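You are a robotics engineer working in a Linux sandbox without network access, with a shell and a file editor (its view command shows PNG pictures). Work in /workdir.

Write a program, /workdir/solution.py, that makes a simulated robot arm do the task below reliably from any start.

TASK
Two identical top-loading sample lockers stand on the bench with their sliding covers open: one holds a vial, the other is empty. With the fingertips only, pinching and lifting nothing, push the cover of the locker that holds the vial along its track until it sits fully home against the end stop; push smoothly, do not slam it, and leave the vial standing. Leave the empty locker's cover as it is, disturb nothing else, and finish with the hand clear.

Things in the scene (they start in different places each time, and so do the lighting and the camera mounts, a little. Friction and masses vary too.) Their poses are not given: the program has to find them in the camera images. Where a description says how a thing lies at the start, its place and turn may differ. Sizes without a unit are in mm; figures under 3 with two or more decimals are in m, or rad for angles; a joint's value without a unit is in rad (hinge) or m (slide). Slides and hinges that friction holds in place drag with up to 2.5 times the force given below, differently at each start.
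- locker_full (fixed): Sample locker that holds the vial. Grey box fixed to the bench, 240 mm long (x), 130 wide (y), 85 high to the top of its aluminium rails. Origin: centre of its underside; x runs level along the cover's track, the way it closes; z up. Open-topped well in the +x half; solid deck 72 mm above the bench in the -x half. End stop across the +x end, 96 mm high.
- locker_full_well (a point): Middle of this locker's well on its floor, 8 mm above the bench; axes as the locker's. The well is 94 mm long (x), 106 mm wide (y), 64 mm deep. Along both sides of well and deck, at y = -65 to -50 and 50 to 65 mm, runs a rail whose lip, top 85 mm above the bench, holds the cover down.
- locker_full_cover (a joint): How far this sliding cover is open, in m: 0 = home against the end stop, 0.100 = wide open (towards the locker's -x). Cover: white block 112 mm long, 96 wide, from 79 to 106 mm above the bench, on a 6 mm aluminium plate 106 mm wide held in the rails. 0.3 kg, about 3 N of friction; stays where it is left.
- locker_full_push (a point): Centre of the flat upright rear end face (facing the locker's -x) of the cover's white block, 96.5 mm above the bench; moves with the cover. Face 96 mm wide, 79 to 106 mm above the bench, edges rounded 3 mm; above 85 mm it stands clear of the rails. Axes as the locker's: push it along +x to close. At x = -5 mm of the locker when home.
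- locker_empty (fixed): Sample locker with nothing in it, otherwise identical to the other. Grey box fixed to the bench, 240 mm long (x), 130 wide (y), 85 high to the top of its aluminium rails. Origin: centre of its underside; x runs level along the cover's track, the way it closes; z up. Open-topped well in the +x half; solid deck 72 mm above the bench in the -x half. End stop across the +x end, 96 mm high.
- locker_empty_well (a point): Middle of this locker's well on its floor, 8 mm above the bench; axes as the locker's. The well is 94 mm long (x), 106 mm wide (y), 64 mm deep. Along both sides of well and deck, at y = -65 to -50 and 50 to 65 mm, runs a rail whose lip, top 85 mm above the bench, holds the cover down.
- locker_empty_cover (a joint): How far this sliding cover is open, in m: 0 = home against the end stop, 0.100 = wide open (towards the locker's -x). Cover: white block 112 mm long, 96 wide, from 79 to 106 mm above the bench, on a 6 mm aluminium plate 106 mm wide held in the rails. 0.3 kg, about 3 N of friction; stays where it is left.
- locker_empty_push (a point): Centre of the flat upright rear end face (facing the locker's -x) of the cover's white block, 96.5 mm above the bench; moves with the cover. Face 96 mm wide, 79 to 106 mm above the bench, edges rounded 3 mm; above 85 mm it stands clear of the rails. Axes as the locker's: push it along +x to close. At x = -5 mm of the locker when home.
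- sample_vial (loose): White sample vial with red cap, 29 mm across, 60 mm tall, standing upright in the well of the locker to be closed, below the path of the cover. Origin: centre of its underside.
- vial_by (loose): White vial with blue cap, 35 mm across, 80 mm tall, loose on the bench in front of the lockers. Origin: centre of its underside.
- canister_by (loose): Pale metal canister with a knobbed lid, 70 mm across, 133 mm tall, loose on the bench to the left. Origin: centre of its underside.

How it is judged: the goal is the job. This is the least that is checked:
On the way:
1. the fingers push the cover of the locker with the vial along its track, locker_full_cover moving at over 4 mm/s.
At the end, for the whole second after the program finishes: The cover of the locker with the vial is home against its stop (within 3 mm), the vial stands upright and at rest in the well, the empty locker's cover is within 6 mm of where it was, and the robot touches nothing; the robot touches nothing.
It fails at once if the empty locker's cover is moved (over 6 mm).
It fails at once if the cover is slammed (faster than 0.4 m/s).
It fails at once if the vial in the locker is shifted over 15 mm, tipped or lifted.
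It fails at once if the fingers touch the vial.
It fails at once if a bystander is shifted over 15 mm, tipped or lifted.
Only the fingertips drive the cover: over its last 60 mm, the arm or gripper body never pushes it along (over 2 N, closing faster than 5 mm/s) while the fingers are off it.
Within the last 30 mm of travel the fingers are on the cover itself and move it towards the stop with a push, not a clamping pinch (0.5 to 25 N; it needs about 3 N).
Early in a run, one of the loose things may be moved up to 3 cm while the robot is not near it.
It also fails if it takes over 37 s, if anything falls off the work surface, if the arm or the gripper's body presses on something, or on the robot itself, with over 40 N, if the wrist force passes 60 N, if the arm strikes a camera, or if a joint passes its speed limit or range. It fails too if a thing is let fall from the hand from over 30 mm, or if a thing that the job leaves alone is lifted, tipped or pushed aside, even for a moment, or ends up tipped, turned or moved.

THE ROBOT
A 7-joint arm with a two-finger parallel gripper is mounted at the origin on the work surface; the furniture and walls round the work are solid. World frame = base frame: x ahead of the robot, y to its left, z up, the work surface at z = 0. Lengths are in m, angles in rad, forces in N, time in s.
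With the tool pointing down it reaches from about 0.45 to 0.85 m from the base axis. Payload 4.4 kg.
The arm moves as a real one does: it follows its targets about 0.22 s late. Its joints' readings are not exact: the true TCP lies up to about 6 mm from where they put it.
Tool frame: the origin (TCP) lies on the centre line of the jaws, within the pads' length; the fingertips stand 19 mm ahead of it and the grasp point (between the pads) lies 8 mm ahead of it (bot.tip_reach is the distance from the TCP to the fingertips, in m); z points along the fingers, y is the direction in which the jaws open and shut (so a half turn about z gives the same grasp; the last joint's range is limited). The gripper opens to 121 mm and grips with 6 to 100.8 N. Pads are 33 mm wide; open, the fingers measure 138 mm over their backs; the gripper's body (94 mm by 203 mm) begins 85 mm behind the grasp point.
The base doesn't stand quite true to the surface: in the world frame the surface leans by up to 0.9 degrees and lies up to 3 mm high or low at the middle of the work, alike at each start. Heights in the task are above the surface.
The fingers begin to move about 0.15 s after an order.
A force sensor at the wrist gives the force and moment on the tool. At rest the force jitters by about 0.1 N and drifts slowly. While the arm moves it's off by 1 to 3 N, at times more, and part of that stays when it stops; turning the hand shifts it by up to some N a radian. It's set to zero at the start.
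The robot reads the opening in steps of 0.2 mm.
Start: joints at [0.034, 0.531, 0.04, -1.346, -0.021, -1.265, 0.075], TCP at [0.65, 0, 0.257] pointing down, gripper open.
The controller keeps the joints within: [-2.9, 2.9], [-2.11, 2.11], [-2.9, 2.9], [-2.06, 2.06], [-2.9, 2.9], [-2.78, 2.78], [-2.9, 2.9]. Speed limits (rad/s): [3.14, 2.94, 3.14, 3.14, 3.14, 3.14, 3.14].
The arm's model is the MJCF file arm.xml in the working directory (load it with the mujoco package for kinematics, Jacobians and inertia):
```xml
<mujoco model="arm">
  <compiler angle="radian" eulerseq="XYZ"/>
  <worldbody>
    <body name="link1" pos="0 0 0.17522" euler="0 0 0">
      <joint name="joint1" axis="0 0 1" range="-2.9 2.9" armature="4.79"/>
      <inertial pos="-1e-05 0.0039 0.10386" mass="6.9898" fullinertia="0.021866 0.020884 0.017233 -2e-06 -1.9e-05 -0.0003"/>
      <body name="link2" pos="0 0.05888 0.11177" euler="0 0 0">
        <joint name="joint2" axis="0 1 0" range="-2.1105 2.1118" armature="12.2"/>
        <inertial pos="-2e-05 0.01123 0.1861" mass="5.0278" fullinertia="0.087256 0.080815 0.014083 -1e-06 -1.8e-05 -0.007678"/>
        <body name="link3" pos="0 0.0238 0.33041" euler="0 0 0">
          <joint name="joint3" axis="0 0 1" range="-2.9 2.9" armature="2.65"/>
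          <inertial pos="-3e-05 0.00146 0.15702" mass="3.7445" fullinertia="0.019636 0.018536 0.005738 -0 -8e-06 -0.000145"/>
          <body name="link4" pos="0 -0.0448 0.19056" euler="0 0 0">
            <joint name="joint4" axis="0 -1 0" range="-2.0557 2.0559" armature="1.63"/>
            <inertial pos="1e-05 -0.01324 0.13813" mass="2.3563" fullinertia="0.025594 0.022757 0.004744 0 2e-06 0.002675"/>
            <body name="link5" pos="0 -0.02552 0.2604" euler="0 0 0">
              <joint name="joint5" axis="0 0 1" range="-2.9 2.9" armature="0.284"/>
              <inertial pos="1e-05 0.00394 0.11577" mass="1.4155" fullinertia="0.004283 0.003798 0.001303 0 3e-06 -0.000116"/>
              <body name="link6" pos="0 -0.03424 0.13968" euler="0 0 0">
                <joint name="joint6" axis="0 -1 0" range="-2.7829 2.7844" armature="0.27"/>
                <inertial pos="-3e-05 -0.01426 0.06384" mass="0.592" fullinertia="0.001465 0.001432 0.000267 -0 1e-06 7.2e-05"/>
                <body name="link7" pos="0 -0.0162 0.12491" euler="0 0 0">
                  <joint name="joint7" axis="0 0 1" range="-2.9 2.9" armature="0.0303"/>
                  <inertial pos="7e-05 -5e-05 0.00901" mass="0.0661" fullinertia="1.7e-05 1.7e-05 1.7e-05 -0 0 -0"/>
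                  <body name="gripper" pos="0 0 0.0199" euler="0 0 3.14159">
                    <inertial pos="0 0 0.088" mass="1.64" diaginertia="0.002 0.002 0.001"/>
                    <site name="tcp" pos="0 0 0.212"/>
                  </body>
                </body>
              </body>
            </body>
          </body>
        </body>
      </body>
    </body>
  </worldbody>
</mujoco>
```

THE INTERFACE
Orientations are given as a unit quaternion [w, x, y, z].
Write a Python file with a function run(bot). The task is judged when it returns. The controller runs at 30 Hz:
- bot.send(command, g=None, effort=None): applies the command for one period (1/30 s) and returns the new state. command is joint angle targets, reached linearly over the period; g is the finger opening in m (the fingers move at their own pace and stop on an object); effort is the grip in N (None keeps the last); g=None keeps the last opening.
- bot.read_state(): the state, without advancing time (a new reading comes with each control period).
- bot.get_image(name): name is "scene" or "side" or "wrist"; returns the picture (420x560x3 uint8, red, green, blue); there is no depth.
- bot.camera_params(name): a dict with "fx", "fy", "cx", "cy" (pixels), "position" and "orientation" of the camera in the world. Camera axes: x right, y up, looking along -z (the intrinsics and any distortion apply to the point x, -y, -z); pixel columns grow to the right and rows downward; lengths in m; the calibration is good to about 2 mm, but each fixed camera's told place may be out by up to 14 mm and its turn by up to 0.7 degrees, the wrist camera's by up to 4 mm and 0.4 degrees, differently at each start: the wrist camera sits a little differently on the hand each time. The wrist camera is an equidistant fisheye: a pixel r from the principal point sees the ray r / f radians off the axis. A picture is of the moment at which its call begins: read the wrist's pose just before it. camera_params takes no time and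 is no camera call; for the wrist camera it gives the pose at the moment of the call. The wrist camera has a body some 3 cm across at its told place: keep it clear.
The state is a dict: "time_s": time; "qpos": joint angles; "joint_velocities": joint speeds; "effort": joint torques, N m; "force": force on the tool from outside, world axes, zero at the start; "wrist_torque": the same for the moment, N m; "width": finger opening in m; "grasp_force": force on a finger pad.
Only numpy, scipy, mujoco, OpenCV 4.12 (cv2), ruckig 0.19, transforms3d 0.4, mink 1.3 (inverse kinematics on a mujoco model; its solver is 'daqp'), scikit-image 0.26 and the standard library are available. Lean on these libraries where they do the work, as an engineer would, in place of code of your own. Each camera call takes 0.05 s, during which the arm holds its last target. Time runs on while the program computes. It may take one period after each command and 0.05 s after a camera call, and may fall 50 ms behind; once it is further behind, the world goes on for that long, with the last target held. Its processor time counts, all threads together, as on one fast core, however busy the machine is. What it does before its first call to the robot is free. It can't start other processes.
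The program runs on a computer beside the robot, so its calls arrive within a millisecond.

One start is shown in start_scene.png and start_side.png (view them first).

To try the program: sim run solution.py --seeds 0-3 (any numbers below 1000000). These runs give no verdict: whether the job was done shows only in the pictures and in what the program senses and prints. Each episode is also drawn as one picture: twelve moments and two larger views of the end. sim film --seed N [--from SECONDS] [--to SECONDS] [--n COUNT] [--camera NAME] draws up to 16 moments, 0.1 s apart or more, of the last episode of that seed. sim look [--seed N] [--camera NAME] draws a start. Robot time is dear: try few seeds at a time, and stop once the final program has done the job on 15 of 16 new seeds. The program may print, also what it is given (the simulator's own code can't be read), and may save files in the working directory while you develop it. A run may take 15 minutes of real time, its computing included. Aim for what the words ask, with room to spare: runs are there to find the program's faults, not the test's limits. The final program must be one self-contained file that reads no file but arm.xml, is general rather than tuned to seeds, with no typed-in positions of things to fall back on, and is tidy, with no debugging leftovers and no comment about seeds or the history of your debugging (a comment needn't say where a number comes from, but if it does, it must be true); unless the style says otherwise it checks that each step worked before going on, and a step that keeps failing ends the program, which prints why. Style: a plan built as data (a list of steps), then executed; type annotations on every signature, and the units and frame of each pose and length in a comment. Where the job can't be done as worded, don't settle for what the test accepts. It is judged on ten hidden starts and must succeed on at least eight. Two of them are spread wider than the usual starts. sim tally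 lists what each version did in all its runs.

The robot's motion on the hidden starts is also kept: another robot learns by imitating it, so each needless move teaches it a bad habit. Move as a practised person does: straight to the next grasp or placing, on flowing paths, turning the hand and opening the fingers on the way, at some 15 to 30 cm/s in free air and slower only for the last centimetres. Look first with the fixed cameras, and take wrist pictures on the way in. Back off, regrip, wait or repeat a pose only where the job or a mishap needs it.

View /workdir/start_scene.png

View /workdir/start_side.png

```bash
cd /workdir; ls -la; cat arm.xml | head -5; sim --help; sim run --help; sim look --help; sim film --help; nproc
```

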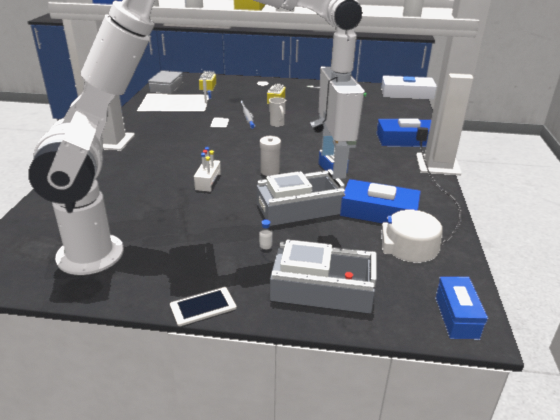

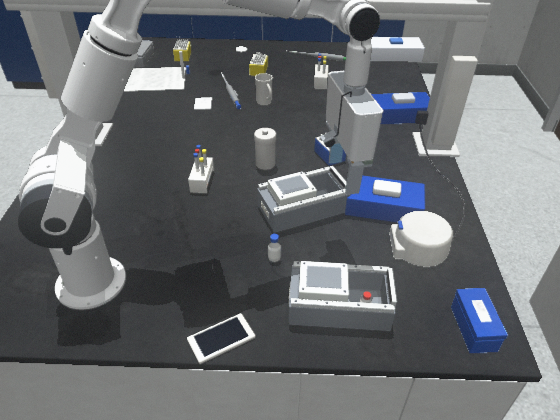

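```text
total 672
drwxr-xr-x  3 agent agent   4096 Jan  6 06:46 .
drwxr-xr-x 23 root  root    4096 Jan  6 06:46 ..
-rw-r--r--  1 agent agent   2417 Jan  1  1970 arm.xml
drwxr-xr-x  2 agent agent   4096 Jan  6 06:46 pics
-rw-r--r--  1 agent agent 295940 Jan  1  1970 start_scene.png
-rw-r--r--  1 agent agent 370219 Jan  1  1970 start_side.png
<mujoco model="arm">
  <compiler angle="radian" eulerseq="XYZ"/>
  <worldbody>
    <body name="link1" pos="0 0 0.17522" euler="0 0 0">
      <joint name="joint1" axis="0 0 1" range="-2.9 2.9" armature="4.79"/>
usage: sim [-h] {run,look,film,tally} ...

positional arguments:
  {run,look,film,tally}

options:
  -h, --help            show this help message and exit
usage: sim run [-h] [--seeds SEEDS] [--film] program

positional arguments:
  program

options:
  -h, --help     show this help message and exit
  --seeds SEEDS
  --film
usage: sim look [-h] [--seed SEED] [--camera CAMERA]

options:
  -h, --help       show this help message and exit
  --seed SEED
  --camera CAMERA
usage: sim film [-h] [--seed SEED] [--from START] [--to STOP] [--n N]
                [--camera CAMERA]

options:
  -h, --help       show this help message and exit
  --seed SEED
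  --from START
  --to STOP
  --n N
  --camera CAMERA
4
```

```bash
cd /workdir; sim look --seed 1; sim look --seed 2 --camera wrist; sim look --seed 3; ls -la pics; python -c "import cv2;print(cv2.__version__)"; python --version
```

```text
picture: /workdir/pics/look_1.png
picture: /workdir/pics/look_2.png
picture: /workdir/pics/look_3.png
total 928
drwxr-xr-x 2 agent agent   4096 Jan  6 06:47 .
drwxr-xr-x 3 agent agent   4096 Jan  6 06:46 ..
-rw-r--r-- 1 agent agent 300214 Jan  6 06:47 look_1.png
-rw-r--r-- 1 agent agent 340148 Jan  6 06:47 look_2.png
-rw-r--r-- 1 agent agent 294539 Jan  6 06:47 look_3.png
4.12.0
Python 3.13.15
```

View /workdir/pics/look_1.png

View /workdir/pics/look_2.png

View /workdir/pics/look_3.png

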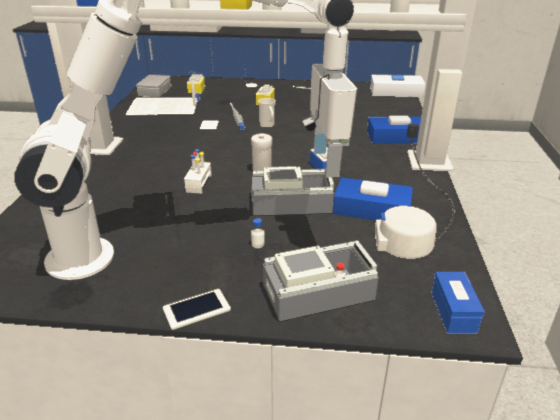

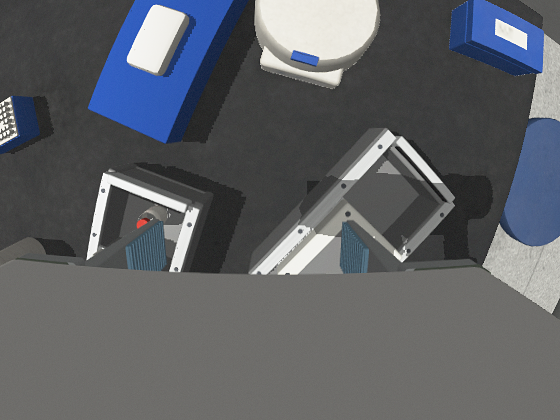

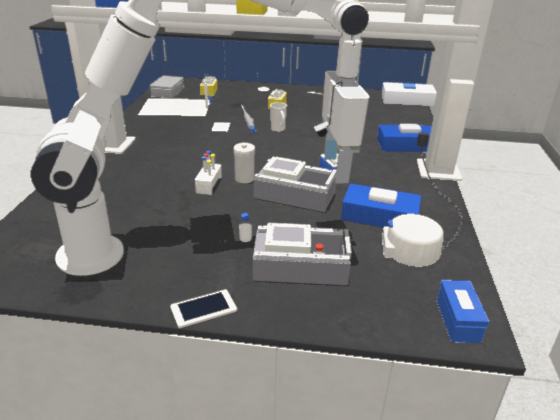

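```bash
cd /workdir; mkdir -p dev; cat > dev/cap.py <<'E'
import pickle, time, os, glob
def run(bot):
    d={'state':bot.read_state(),'tip':bot.tip_reach}
    for n in ('scene','side','wrist'):
        d[n]=(bot.camera_params(n),bot.get_image(n))
    k=len(glob.glob('/workdir/dev/cap_*.pkl'))
    pickle.dump(d,open(f'/workdir/dev/cap_{time.time_ns()}.pkl','wb'))
    print(d['state'],d['tip'],[d[n][0] for n in ('scene','side','wrist')], [a for a in dir(bot) if a[0]!='_'])
E
sim run dev/cap.py --seeds 0-1; ls dev pics
```

```text
seed 0: ran (1.45 s)
  peaks (forces smoothed over 0.04 s; joint_speed as a share of its limit): {'wrist_N': 0.02, 'joint_speed': 0.0}
  printed:
    {'time_s': 0.0, 'qpos': array([ 0.03428183,  0.53189259,  0.04037222, -1.34582754, -0.02127385,
           -1.26500462,  0.07540971]), 'joint_velocities': array([-0.00151143, -0.00084862, -0.00139185,  0.000511  ,  0.00070806,
            0.00146663,  0.00031194]), 'effort': array([ 4.50677562e-01, -4.70988575e+01, -2.02670592e+00,  1.80043527e+01,
           -1.01025956e+00, -9.87864019e-02,  1.09826428e-02]), 'force': array([0., 0., 0.]), 'wrist_torque': array([-0.00302872, -0.00195909, -0.00455567]), 'grasp_force': 0.0, 'width': 0.121146} 0.019 [{'fx': 499.0452716060055, 'fy': 499.0452716060055, 'cx': 274.76523228989527, 'cy': 200.364075406409, 'position': array([ 0.3251339 , -1.13215166,  0.82374306]), 'orientation': array([ 0.86730921,  0.49160566, -0.03012925, -0.07204748])}, {'fx': 489.39493468791284, 'fy': 489.39493468791284, 'cx': 281.64126536868326, 'cy': 213.6722498732553, 'position': array([ 0.26923517, -0.89132582,  0.94450992]), 'orientation': array([ 0.90318659,  0.41109296, -0.04576319, -0.11472702])}, {'fx': 331.232416195736, 'fy': 331.232416195736, 'cx': 273.7002426178735, 'cy': 206.11361969270922, 'position': array([ 0.71702348, -0.01527583,  0.44904097]), 'orientation': array([ 0.70333323, -0.07322033,  0.07300172, -0.70330072])}] ['IKError', 'camera_params', 'get_image', 'read_state',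 'send', 'tip_reach']
seed 1: ran (1.45 s)
  peaks (forces smoothed over 0.04 s; joint_speed as a share of its limit): {'wrist_N': 0.02, 'joint_speed': 0.0}
  printed:
    {'time_s': 0.0, 'qpos': array([ 0.03428807,  0.5318983 ,  0.04036353, -1.34583375, -0.02127209,
           -1.26498813,  0.07539739]), 'joint_velocities': array([-0.00128037, -0.00026181,  0.00162274,  0.00187792,  0.00090641,
            0.00026726,  0.00076463]), 'effort': array([ 4.52274666e-01, -4.70869735e+01, -2.02099286e+00,  1.80184992e+01,
           -9.99673467e-01, -9.42221256e-02,  1.07965718e-02]), 'force': array([0., 0., 0.]), 'wrist_torque': array([ 0.00449559, -0.01028569,  0.00304313]), 'grasp_force': 0.0, 'width': 0.121146} 0.019 [{'fx': 499.0452716060055, 'fy': 499.0452716060055, 'cx': 274.76523228989527, 'cy': 200.364075406409, 'position': array([ 0.34482232, -1.11146895,  0.81881166]), 'orientation': array([ 0.86908744,  0.48872725, -0.04258193, -0.06339926])}, {'fx': 489.39493468791284, 'fy': 489.39493468791284, 'cx': 281.64126536868326, 'cy': 213.6722498732553, 'position': array([ 0.28676508, -0.88697572,  0.96884133]), 'orientation': array([ 0.91159055,  0.39479343, -0.04646528, -0.10479405])}, {'fx': 331.232416195736, 'fy': 331.232416195736, 'cx': 273.7002426178735, 'cy': 206.11361969270922, 'position': array([ 0.71702332, -0.01527608,  0.44904417]), 'orientation': array([ 0.70333323, -0.07322033,  0.07300172, -0.70330072])}] ['IKError', 'camera_params', 'get_image', 'read_state', 'send', 'tip_reach']
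2 run
dev:
cap.py
cap_1799218053977251672.pkl
cap_1799218054575308760.pkl

pics:
look_1.png
look_2.png
look_3.png
```

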